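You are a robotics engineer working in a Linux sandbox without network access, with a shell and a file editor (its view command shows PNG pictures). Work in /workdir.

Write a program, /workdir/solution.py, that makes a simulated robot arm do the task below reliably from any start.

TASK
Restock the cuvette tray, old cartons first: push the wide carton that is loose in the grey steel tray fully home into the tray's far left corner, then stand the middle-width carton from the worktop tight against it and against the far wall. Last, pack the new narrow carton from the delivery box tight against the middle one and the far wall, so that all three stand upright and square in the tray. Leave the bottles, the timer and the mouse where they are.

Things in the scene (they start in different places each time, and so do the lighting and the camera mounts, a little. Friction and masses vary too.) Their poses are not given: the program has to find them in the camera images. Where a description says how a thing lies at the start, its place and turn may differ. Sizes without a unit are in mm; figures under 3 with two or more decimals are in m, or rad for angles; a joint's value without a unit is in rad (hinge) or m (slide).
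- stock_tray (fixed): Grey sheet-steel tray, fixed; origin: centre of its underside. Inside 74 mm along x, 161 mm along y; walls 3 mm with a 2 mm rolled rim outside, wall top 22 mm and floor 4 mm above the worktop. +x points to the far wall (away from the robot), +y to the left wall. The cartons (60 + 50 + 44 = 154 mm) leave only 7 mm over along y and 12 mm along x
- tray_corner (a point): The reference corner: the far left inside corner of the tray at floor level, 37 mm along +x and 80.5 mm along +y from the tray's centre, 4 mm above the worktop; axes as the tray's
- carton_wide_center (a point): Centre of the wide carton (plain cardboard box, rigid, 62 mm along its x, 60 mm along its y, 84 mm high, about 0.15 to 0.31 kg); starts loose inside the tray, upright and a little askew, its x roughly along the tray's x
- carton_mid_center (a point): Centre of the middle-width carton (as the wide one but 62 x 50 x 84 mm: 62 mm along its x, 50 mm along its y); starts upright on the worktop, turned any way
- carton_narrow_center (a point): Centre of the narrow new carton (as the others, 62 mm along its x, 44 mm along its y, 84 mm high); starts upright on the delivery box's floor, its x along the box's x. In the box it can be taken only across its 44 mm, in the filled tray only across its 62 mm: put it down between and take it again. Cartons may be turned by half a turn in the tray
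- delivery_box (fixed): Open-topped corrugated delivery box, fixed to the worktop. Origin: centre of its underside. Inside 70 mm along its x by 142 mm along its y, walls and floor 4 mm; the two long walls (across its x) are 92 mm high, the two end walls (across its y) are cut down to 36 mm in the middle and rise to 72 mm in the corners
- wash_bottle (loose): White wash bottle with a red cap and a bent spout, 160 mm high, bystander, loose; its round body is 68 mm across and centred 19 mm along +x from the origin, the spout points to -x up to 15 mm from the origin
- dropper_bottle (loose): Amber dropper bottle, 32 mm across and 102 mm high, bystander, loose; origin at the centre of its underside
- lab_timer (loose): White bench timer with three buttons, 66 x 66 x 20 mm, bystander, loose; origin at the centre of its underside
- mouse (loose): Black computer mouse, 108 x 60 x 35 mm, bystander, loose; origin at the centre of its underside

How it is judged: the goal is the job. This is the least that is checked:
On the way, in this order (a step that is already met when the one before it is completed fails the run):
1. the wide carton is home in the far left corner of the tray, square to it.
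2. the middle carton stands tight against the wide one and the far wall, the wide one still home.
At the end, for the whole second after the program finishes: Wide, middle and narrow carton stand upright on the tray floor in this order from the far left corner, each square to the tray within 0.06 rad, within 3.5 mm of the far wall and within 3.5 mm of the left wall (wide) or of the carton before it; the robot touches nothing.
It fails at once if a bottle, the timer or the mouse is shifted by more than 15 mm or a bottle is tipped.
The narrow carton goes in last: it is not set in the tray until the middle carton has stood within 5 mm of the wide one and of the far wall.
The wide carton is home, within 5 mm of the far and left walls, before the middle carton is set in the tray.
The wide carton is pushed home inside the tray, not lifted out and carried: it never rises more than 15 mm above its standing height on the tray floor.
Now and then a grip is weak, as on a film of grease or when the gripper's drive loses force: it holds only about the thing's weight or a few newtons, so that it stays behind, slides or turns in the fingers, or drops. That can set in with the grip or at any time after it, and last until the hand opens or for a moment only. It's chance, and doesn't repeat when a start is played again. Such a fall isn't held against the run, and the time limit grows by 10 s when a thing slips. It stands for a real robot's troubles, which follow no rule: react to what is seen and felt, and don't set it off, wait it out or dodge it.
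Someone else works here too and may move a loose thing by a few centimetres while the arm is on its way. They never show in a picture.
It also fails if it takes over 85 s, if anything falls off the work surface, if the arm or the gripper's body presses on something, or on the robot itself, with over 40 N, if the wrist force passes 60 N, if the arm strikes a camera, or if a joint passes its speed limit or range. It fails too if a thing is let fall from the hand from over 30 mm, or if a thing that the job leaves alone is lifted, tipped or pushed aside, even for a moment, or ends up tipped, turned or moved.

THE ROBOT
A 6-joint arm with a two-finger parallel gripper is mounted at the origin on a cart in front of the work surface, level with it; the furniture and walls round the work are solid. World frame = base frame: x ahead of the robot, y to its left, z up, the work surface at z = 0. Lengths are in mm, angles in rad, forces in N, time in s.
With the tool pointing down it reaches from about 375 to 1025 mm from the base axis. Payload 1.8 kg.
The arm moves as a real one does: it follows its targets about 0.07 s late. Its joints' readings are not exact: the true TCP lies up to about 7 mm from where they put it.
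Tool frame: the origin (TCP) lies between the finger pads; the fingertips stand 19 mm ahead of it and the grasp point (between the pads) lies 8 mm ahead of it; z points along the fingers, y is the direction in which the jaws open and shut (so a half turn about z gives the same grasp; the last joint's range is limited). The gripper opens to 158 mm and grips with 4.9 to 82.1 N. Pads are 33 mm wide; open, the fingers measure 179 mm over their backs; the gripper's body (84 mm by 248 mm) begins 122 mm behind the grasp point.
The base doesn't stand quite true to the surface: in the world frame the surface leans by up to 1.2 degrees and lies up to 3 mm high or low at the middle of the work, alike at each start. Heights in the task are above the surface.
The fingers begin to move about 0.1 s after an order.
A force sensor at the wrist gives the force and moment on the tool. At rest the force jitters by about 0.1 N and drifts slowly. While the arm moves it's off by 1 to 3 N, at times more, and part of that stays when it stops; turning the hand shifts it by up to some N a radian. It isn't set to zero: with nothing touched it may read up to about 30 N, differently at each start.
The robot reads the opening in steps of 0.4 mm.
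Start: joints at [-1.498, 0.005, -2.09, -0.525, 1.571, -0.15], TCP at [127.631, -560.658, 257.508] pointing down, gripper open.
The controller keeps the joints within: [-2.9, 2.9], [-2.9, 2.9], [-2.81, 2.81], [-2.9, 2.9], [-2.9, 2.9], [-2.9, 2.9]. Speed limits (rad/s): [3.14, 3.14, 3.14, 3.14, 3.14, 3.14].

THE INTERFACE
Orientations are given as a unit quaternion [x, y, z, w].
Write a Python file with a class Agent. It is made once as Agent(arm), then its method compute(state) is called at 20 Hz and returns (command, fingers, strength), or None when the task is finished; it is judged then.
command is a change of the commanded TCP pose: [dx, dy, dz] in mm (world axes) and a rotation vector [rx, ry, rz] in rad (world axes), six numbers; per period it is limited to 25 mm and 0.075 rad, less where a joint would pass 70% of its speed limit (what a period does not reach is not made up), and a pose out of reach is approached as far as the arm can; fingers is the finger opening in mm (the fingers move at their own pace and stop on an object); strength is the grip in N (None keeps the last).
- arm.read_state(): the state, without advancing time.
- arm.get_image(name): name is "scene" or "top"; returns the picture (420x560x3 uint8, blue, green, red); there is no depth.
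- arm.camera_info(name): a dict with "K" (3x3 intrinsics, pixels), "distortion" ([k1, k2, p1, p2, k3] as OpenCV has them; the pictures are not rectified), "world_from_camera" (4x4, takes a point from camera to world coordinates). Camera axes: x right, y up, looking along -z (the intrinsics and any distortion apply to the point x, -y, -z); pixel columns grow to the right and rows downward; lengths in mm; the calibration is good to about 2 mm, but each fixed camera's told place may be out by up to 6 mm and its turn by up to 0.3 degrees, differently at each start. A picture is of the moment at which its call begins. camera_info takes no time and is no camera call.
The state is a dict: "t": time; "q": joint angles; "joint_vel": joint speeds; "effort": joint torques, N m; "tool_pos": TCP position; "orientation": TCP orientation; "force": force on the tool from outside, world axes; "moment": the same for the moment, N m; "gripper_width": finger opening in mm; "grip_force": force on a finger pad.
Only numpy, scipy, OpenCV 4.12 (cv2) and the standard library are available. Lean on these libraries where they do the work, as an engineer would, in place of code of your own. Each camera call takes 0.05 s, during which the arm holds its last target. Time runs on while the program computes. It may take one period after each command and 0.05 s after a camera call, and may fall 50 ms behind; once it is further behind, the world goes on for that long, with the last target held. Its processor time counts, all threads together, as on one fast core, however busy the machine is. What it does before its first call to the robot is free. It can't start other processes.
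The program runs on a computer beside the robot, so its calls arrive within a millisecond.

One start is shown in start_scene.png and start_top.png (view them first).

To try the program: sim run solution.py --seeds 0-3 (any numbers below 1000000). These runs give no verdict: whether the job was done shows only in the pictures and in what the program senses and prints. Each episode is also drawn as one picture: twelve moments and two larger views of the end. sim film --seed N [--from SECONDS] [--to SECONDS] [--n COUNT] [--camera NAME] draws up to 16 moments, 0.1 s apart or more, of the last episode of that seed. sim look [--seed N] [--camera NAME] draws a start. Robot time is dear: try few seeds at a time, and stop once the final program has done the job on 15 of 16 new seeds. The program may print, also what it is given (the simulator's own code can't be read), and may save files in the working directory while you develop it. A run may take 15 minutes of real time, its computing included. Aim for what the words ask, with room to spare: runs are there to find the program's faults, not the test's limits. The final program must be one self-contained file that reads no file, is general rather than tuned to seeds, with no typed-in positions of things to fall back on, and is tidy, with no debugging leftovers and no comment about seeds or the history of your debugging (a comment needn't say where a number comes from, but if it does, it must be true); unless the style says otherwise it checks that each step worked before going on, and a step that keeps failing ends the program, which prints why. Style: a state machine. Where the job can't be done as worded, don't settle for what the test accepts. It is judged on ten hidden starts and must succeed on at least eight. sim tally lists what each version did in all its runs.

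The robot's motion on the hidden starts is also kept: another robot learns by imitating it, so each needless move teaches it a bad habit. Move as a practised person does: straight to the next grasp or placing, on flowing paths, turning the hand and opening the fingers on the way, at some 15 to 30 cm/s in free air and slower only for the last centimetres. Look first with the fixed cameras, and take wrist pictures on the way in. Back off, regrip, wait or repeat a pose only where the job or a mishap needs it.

View /workdir/start_scene.png

View /workdir/start_top.png

```bash
cd /workdir; ls -la; sim --help; nproc; python3 -V; python3 -c "import scipy,numpy;print(scipy.__version__,numpy.__version__)"
```

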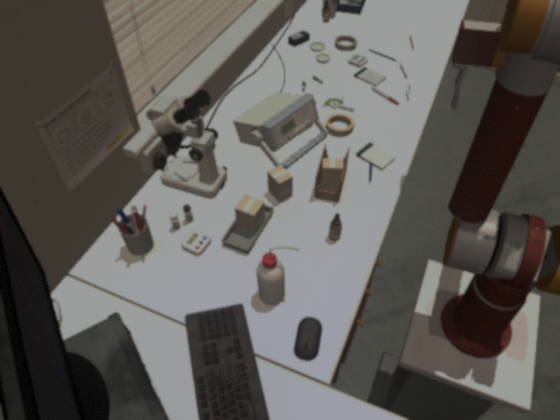

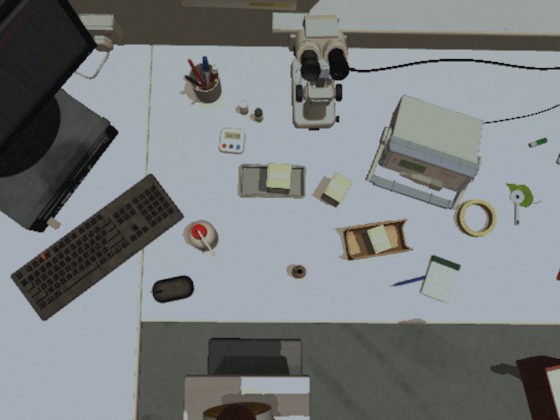

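```text
total 628
drwxr-xr-x  3 agent agent   4096 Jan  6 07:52 .
drwxr-xr-x 23 root  root    4096 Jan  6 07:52 ..
drwxr-xr-x  2 agent agent   4096 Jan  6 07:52 pics
-rw-r--r--  1 agent agent 304481 Jan  1  1970 start_scene.png
-rw-r--r--  1 agent agent 319627 Jan  1  1970 start_top.png
usage: sim [-h] {run,look,film,tally} ...

positional arguments:
  {run,look,film,tally}

options:
  -h, --help            show this help message and exit
4
Python 3.13.15
1.16.1 2.3.5
```

```bash
cd /workdir; for c in run look film tally; do sim $c --help; done; ls pics
cat > probe.py <<'E'
import numpy as np, cv2, pickle, time
class Agent:
    def __init__(s, arm):
        s.arm=arm
        print(arm.read_state())
        for n in ("scene","top"): print(n, arm.camera_info(n))
        print([a for a in dir(arm)])
    def compute(s, st):
        return None
E
sim run probe.py --seeds 0
```

```bash
cd /workdir; python3 -c "
import cv2
a=cv2.imread('start_top.png')[120:300,200:440];b=cv2.imread('start_scene.png')[120:300,170:410]
cv2.imwrite('z.png',cv2.vconcat([cv2.resize(x,None,fx=4,fy=4,interpolation=cv2.INTER_CUBIC) for x in (a,b)]))"
```

View /workdir/z.png

```text
usage: sim run [-h] [--seeds SEEDS] [--film] program

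positional arguments:
  program

options:
  -h, --help     show this help message and exit
  --seeds SEEDS
  --film
usage: sim look [-h] [--seed SEED] [--camera CAMERA]

options:
  -h, --help       show this help message and exit
  --seed SEED
  --camera CAMERA
usage: sim film [-h] [--seed SEED] [--from START] [--to STOP] [--n N]
                [--camera CAMERA]

options:
  -h, --help       show this help message and exit
  --seed SEED
  --from START
  --to STOP
  --n N
  --camera CAMERA
usage: sim tally [-h] [program]

positional arguments:
  program

options:
  -h, --help  show this help message and exit
seed 0: ran (1.3 s)
  peaks (forces smoothed over 0.04 s; joint_speed as a share of its limit): {'wrist_N': 0.16, 'joint_speed': 0.0}
  printed:
    {'t': 0.0, 'q': array([-1.49738525,  0.00550829, -2.09046532, -0.51823543,  1.57091467,
           -0.15055377]), 'joint_vel': array([-2.15064191e-03, -4.73294200e-04, -1.73760748e-04, -1.43594520e-03,
           -4.58121388e-03, -9.00963911e-05]), 'effort': array([-2.34966814e-01, -3.76356843e+01,  3.13438611e+01, -5.56053254e+00,
           -1.59298594e-02,  5.82238713e-03]), 'tool_pos': array([ 127.57974998, -558.62239041,  256.06399476]), 'orientation': array([ 0.78169114, -0.62365609, -0.00231442, -0.00258732]), 'force': array([  5.90741079,  11.53134359, -19.32630999]), 'moment': array([ 0.40885171, -0.01852627,  0.11470208]), 'grip_force': 0.0, 'gripper_width': 158.04000000000002}
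    scene {'K': array([[457.66778125,   0.        , 281.59080469],
           [  0.        , 457.66778125, 216.41686055],
           [  0.        ,   0.        ,   1.        ]]), 'distortion': array([-0.04824789,  0.        ,  0.        ,  0.        ,  0.        ]), 'world_from_camera': array([[-9.27265037e-01,  2.76974029e-01, -2.51922486e-01,
             2.24001782e+02],
           [-3.73723626e-01, -7.25306635e-01,  5.78153039e-01,
             6.46489647e+02],
           [-2.25876738e-02,  6.30250484e-01,  7.76063222e-01,
             1.03426934e+03],
           [ 0.00000000e+00,  0.00000000e+00,  0.00000000e+00,
             1.00000000e+00]])}
    top {'K': array([[517.3291836 ,   0.        , 279.93929629],
           [  0.        , 517.3291836 , 210.13226295],
           [  0.        ,   0.        ,   1.        ]]), 'distortion': array([-0.00112995,  0.        ,  0.        ,  0.        ,  0.        ]), 'world_from_camera': array([[ 2.65299543e-03,  9.92465552e-01, -1.22495262e-01,
             4.15608013e+02],
           [-9.99874545e-01,  7.19808248e-04, -1.58232871e-02,
            -7.56553276e+01],
           [-1.56158943e-02,  1.22521874e-01,  9.92342952e-01,
             1.36284221e+03],
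           [ 0.00000000e+00,  0.00000000e+00,  0.00000000e+00,
             1.00000000e+00]])}
    ['PlanningError', '__class__', '__delattr__', '__dict__', '__dir__', '__doc__', '__eq__', '__format__', '__ge__', '__getattribute__', '__getstate__', '__gt__', '__hash__', '__init__', '__init_subclass__', '__le__', '__lt__', '__module__', '__ne__', '__new__', '__reduce__', '__reduce_ex__', '__repr__', '__setattr__', '__sizeof__', '__str__', '__subclasshook__', '__weakref__', 'camera_info', 'get_image', 'read_state']
1 run
```

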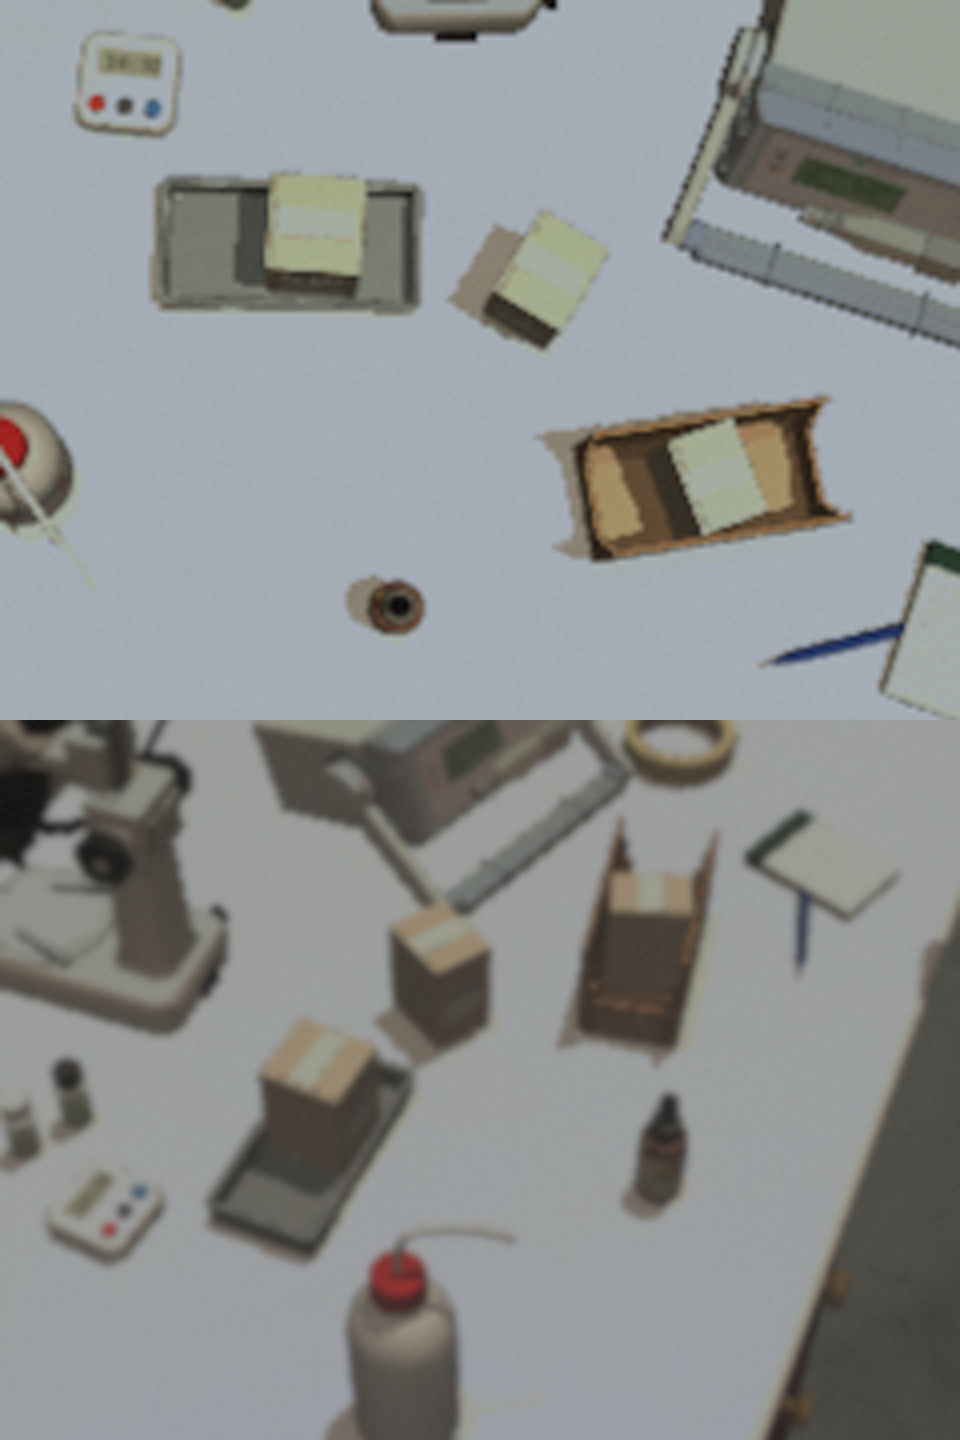

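```bash
cd /workdir; sim look --seed 1; sim look --seed 1 --camera top; ls -la pics . 
```

```text
picture: /workdir/pics/look_1.png
picture: /workdir/pics/look_2.png
.:
total 1748
drwxr-xr-x  3 agent agent    4096 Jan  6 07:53 .
drwxr-xr-x 23 root  root     4096 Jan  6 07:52 ..
drwxr-xr-x  2 agent agent    4096 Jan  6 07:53 pics
-rw-r--r--  1 agent agent     271 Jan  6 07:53 probe.py
-rw-r--r--  1 agent agent  304481 Jan  1  1970 start_scene.png
-rw-r--r--  1 agent agent  319627 Jan  1  1970 start_top.png
-rw-r--r--  1 agent agent 1138885 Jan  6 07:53 z.png

pics:
total 624
drwxr-xr-x 2 agent agent   4096 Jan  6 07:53 .
drwxr-xr-x 3 agent agent   4096 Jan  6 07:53 ..
-rw-r--r-- 1 agent agent 305734 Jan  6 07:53 look_1.png
-rw-r--r-- 1 agent agent 319652 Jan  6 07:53 look_2.png
```

```bash
cd /workdir; mkdir -p data; cat > probe.py <<'E'
import numpy as np, cv2, pickle, time, os
class Agent:
    def __init__(s, arm):
        d={n:(arm.camera_info(n),[arm.get_image(n) for _ in range(3)]) for n in ("scene","top")}
        d['state']=arm.read_state()
        name='data/s_%d.pkl'%int(abs(d['top'][0]['world_from_camera'][0,3])*1000)
        pickle.dump(d,open(name,'wb')); print(name, d['top'][0]['world_from_camera'][:3,3].round(),d['scene'][0]['world_from_camera'][:3,3].round(), d['top'][0]['K'][0,0])
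    def compute(s, st):
        return None
E
sim run probe.py --seeds 0-15 | grep -v -e peaks -e printed | paste - - | tee data/index.txt; ls data pics
```

```text
seed 0: ran (1.6 s)	    data/s_415608.pkl [ 416.  -76. 1363.] [ 224.  646. 1034.] 517.3291836025436
seed 1: ran (1.6 s)	    data/s_415386.pkl [ 415.  -86. 1358.] [ 240.  665. 1037.] 517.3291836025436
seed 2: ran (1.6 s)	    data/s_401646.pkl [ 402.  -94. 1387.] [ 219.  646. 1043.] 517.3291836025436
seed 3: ran (1.6 s)	    data/s_416898.pkl [ 417.  -95. 1382.] [ 229.  658. 1047.] 517.3291836025436
seed 4: ran (1.6 s)	    data/s_417577.pkl [ 418.  -88. 1355.] [ 235.  668. 1059.] 517.3291836025436
seed 5: ran (1.6 s)	    data/s_391984.pkl [ 392.  -88. 1385.] [ 231.  674. 1036.] 517.3291836025436
seed 6: ran (1.6 s)	    data/s_399763.pkl [ 400. -107. 1385.] [ 242.  674. 1060.] 517.3291836025436
seed 7: ran (1.6 s)	    data/s_416707.pkl [ 417.  -77. 1355.] [ 210.  653. 1031.] 517.3291836025436
seed 8: ran (1.6 s)	    data/s_390859.pkl [ 391.  -82. 1377.] [ 209.  666. 1055.] 517.3291836025436
seed 9: ran (1.6 s)	    data/s_389586.pkl [ 390.  -93. 1382.] [ 221.  679. 1035.] 517.3291836025436
seed 10: ran (1.6 s)	    data/s_404594.pkl [ 405.  -92. 1388.] [ 211.  668. 1034.] 517.3291836025436
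seed 11: ran (1.6 s)	    data/s_392914.pkl [ 393.  -89. 1356.] [ 211.  670. 1056.] 517.3291836025436
seed 12: ran (1.6 s)	    data/s_396572.pkl [ 397.  -96. 1388.] [ 240.  661. 1050.] 517.3291836025436
seed 13: ran (1.6 s)	    data/s_415751.pkl [ 416. -102. 1364.] [ 228.  664. 1037.] 517.3291836025436
seed 14: ran (1.6 s)	    data/s_391742.pkl [ 392.  -92. 1356.] [ 230.  662. 1033.] 517.3291836025436
seed 15: ran (1.6 s)	    data/s_395505.pkl [ 396. -103. 1355.] [ 205.  660. 1031.] 517.3291836025436
16 run	
data:
index.txt
s_389586.pkl
s_390859.pkl
s_391742.pkl
s_391984.pkl
s_392914.pkl
s_395505.pkl
s_396572.pkl
s_399763.pkl
s_401646.pkl
s_404594.pkl
s_415386.pkl
s_415608.pkl
s_415751.pkl
s_416707.pkl
s_416898.pkl
s_417577.pkl

pics:
look_1.png
look_2.png
```

```bash
cd /workdir; cat > ld.py <<'E'
import pickle,re,cv2,numpy as np
IDX={int(l.split()[1][:-1]):re.search(r'data/\S+',l).group() for l in open('/workdir/data/index.txt') if l.startswith('seed')}
def load(s): return pickle.load(open('/workdir/'+IDX[s],'rb'))
E
python3 -c "
from ld import *
for k in (0,1):
  ims=[cv2.resize(load(s)['top'][1][0][40:340,110:470],None,fx=1.4,fy=1.4,interpolation=cv2.INTER_CUBIC) for s in range(8*k,8*k+8)]
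  ims.append(ims[0]*0)
  cv2.imwrite('z%d.png'%k,cv2.vconcat([cv2.hconcat(ims[i:i+3]) for i in (0,3,6)]))
ims=[load(s)['scene'][1][0][70:370,100:460] for s in range(16)]
cv2.imwrite('z2.png',cv2.vconcat([cv2.hconcat(ims[i:i+4]) for i in (0,4,8,12)]))
"
```

View /workdir/z0.png

View /workdir/z1.png

View /workdir/z2.png

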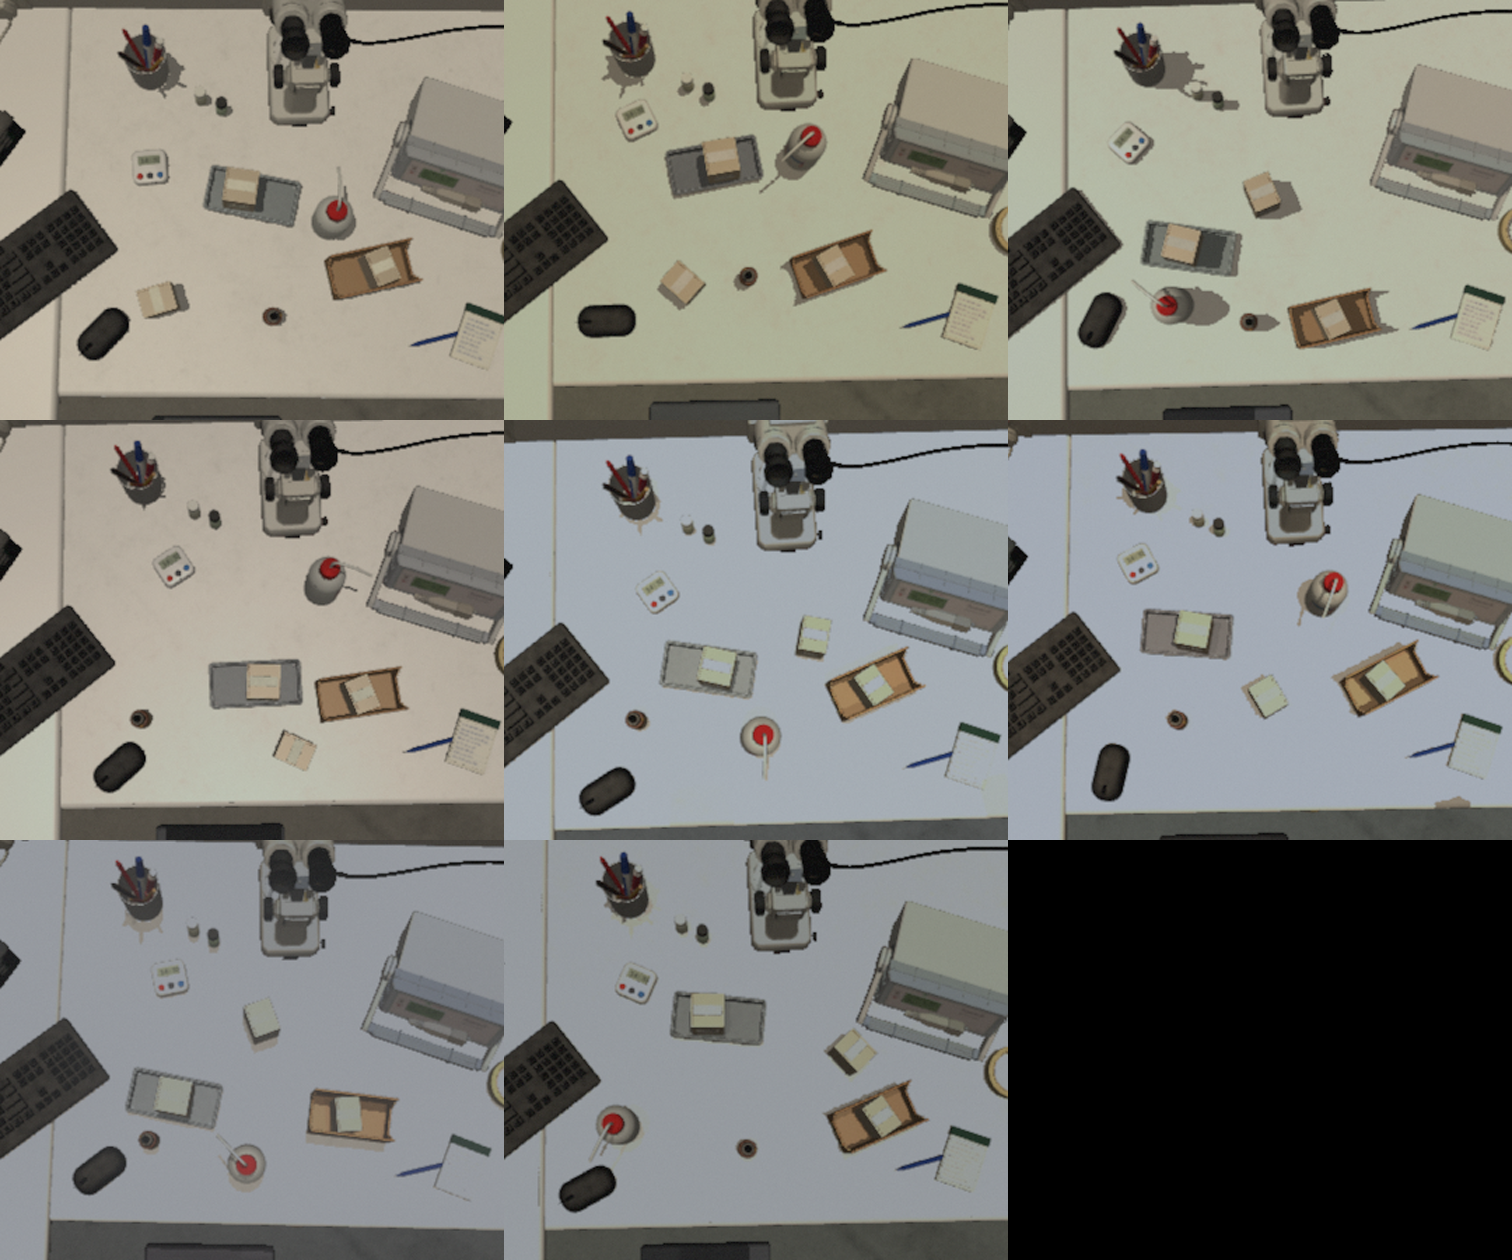

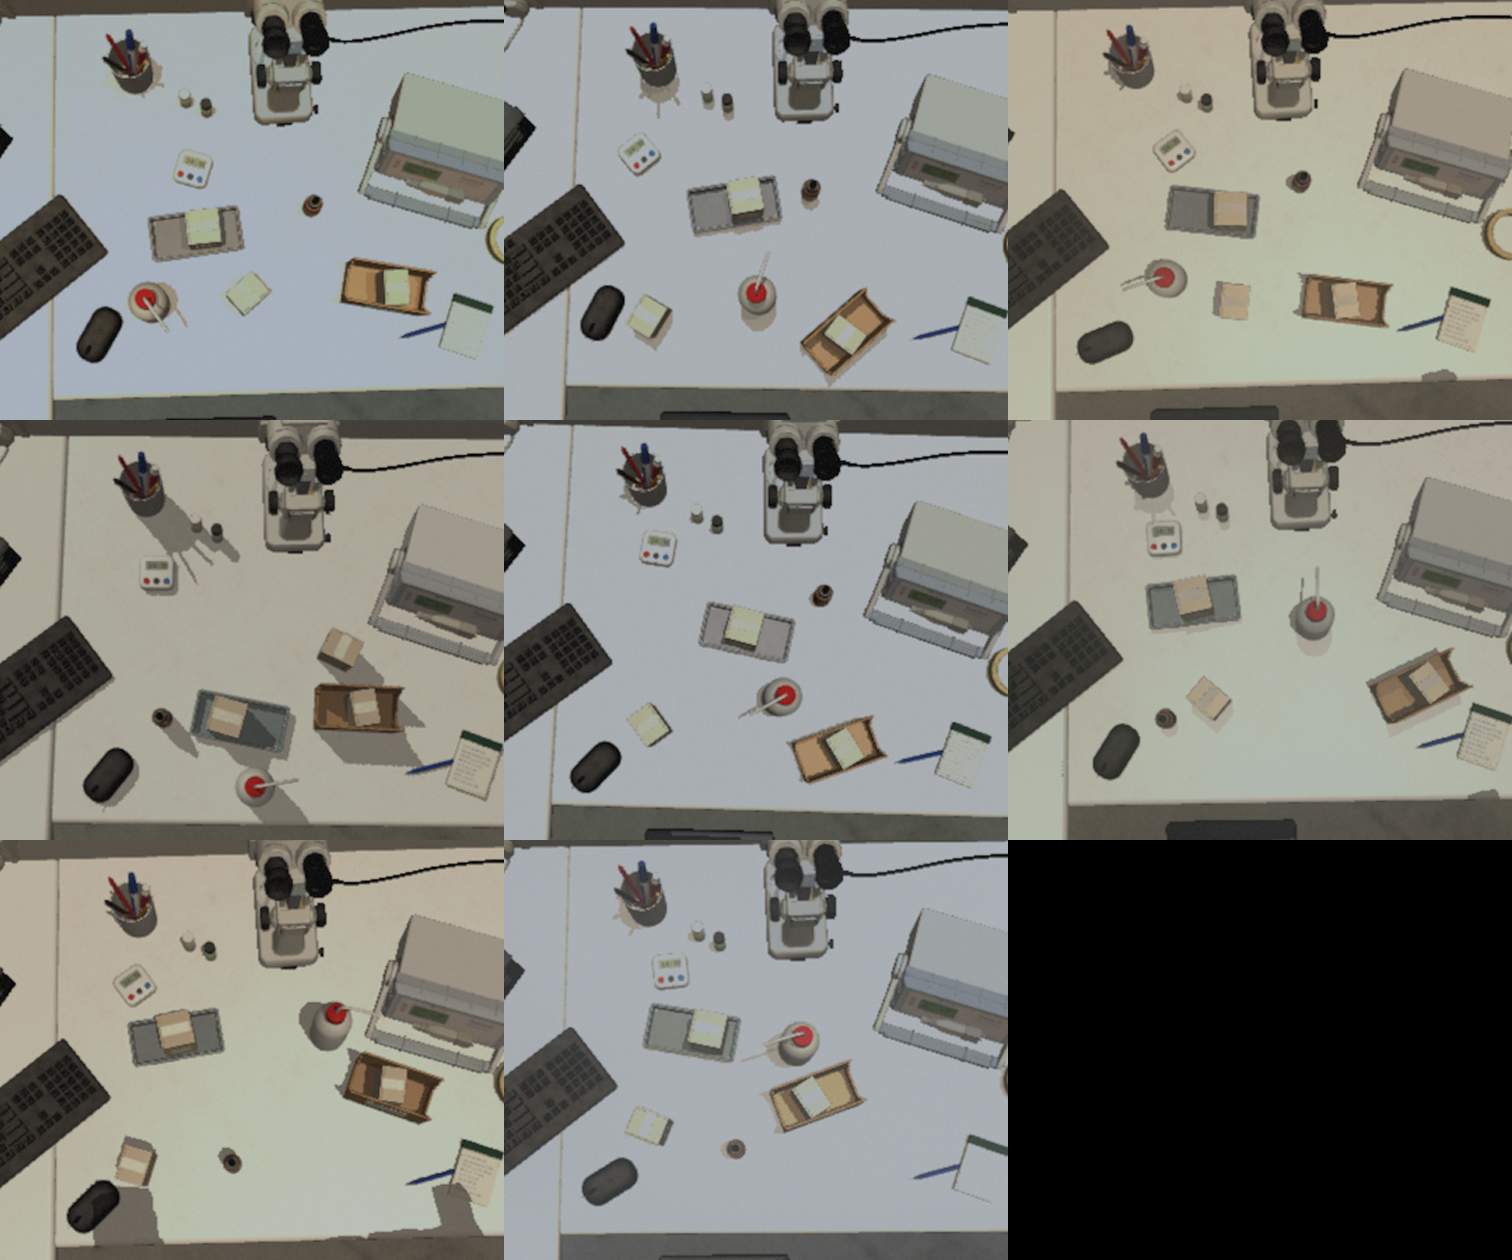

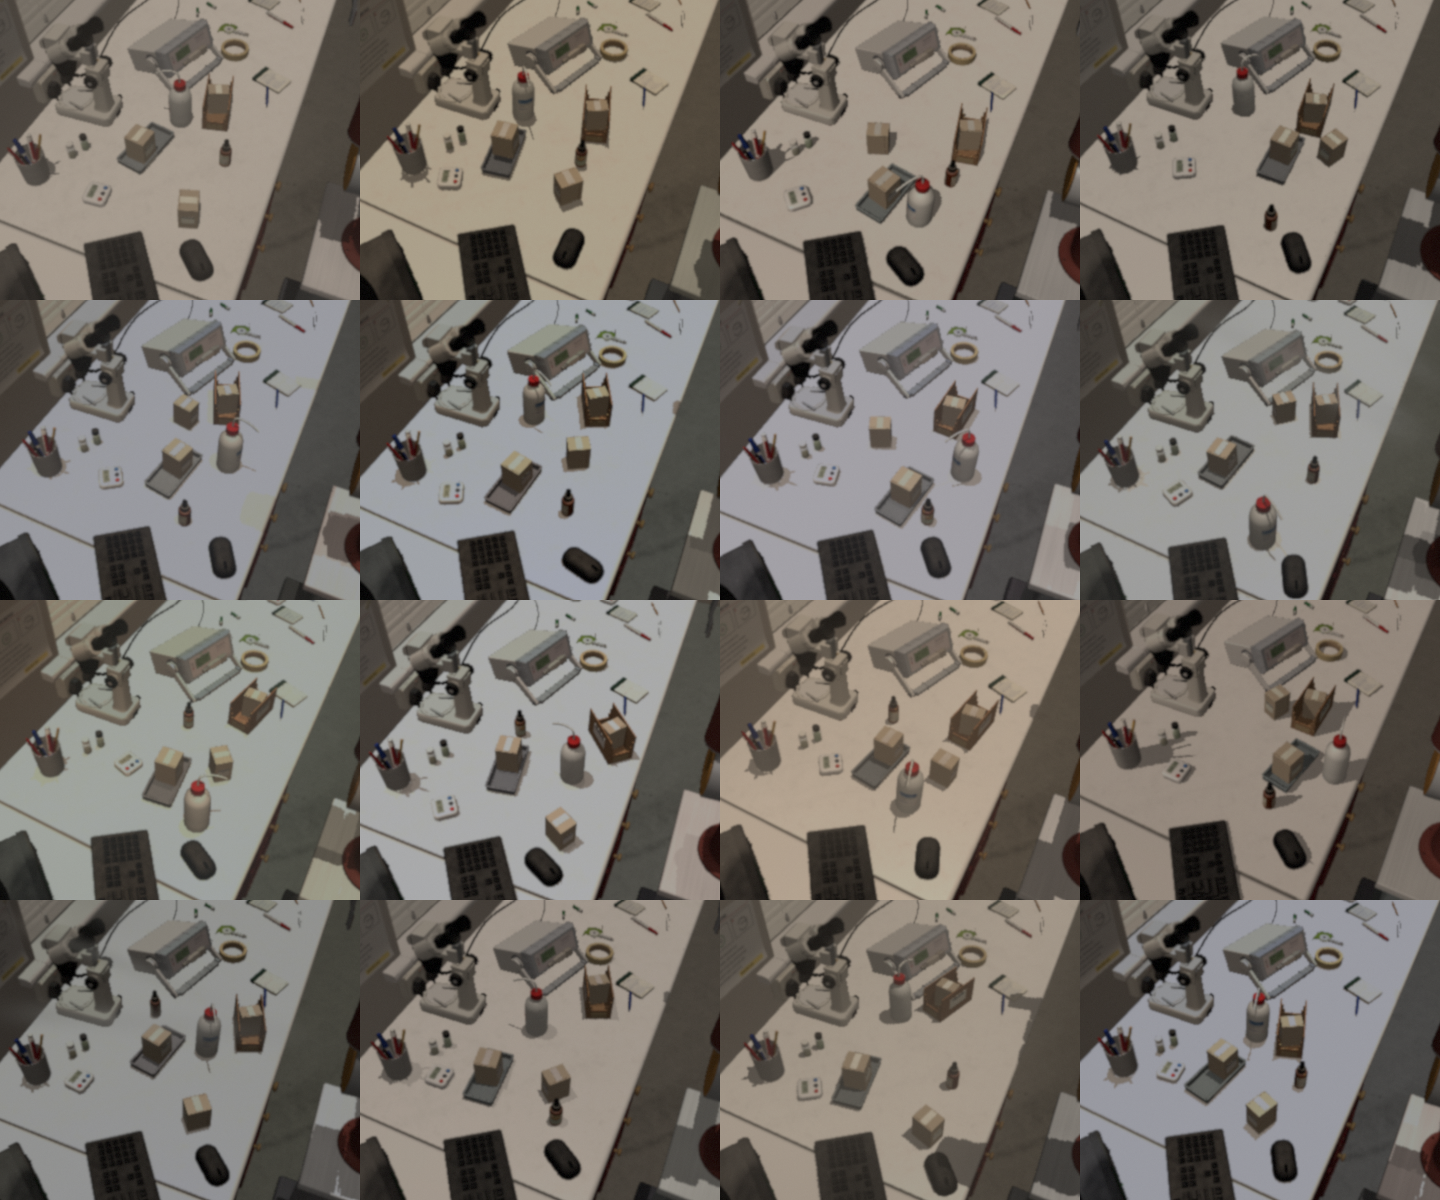

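```bash
cd /workdir; cat > probe2.py <<'E'
import numpy as np, cv2, pickle
from scipy.spatial.transform import Rotation as R
def down(psi): return R.from_euler('z',psi)*R.from_euler('x',np.pi)
class Agent:
    def __init__(s, arm):
        s.arm=arm; st=arm.read_state(); s.p=st['tool_pos'].copy(); s.r=R.from_quat(st['orientation']); s.log=[]; s.im=[]; s.w=158; s.g=s.run(); s.st=st
    def go(s,p,psi,v=250,w=None):
        p0=s.p.copy(); r0=s.r; rv=(down(psi)*r0.inv()).as_rotvec(); p=np.array(p,float)
        n=int(max(np.linalg.norm(p-p0)/v,np.linalg.norm(rv)/0.8)*1.57/0.05)+2
        if w is not None: s.w=w
        for i in range(1,n+1):
            u=.5-.5*np.cos(np.pi*i/n); pn=p0+u*(p-p0); rn=R.from_rotvec(rv*u)*r0
            c=np.r_[pn-s.p,(rn*s.r.inv()).as_rotvec()]; s.p=pn; s.r=rn
            yield c
    def wait(s,n):
        for i in range(n): yield np.zeros(6)
    def snap(s):
        s.im.append((s.arm.read_state(),{n:s.arm.get_image(n) for n in ('scene','top')}))
    def run(s):
        s.snap()
        yield from s.go([450,-250,260],-np.pi/2,w=100); yield from s.wait(6); s.snap()
        yield from s.go([620,30,230],-np.pi/2); yield from s.wait(6); s.snap()
        yield from s.go([480,0,230],-np.pi/2); yield from s.wait(6); s.snap()
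        yield from s.go([480,0,90],-np.pi/2); yield from s.wait(6); s.snap()
        yield from s.go([480,0,90],0); yield from s.wait(6); s.snap()
        s.w=0; yield from s.wait(30); s.snap()
        yield from s.go([480,0,35],0); yield from s.wait(6)
        f0=s.st['force'][2]
        while s.st['force'][2]-f0<15 and s.p[2]>5:
            s.p[2]-=.5; yield np.array([0,0,-.5,0,0,0])
        yield from s.wait(10); s.snap()
        yield from s.go([480,0,60],0)
        pickle.dump((s.log,s.im,{n:s.arm.camera_info(n) for n in ('scene','top')}),open('data/p2.pkl','wb'))
    def compute(s, st):
        s.st=st; s.log.append((st,s.p.copy(),s.w))
        c=next(s.g,None)
        return None if c is None else (c,s.w,40)
E
sim run probe2.py --seeds 0
```

```text
seed 0: ran (18.9 s)
  peaks (forces smoothed over 0.04 s; joint_speed as a share of its limit): {'wrist_N': 29.03, 'joint_speed': 0.26}
seed 0 drawn, picture: /workdir/pics/film_18_0.png
1 run
```

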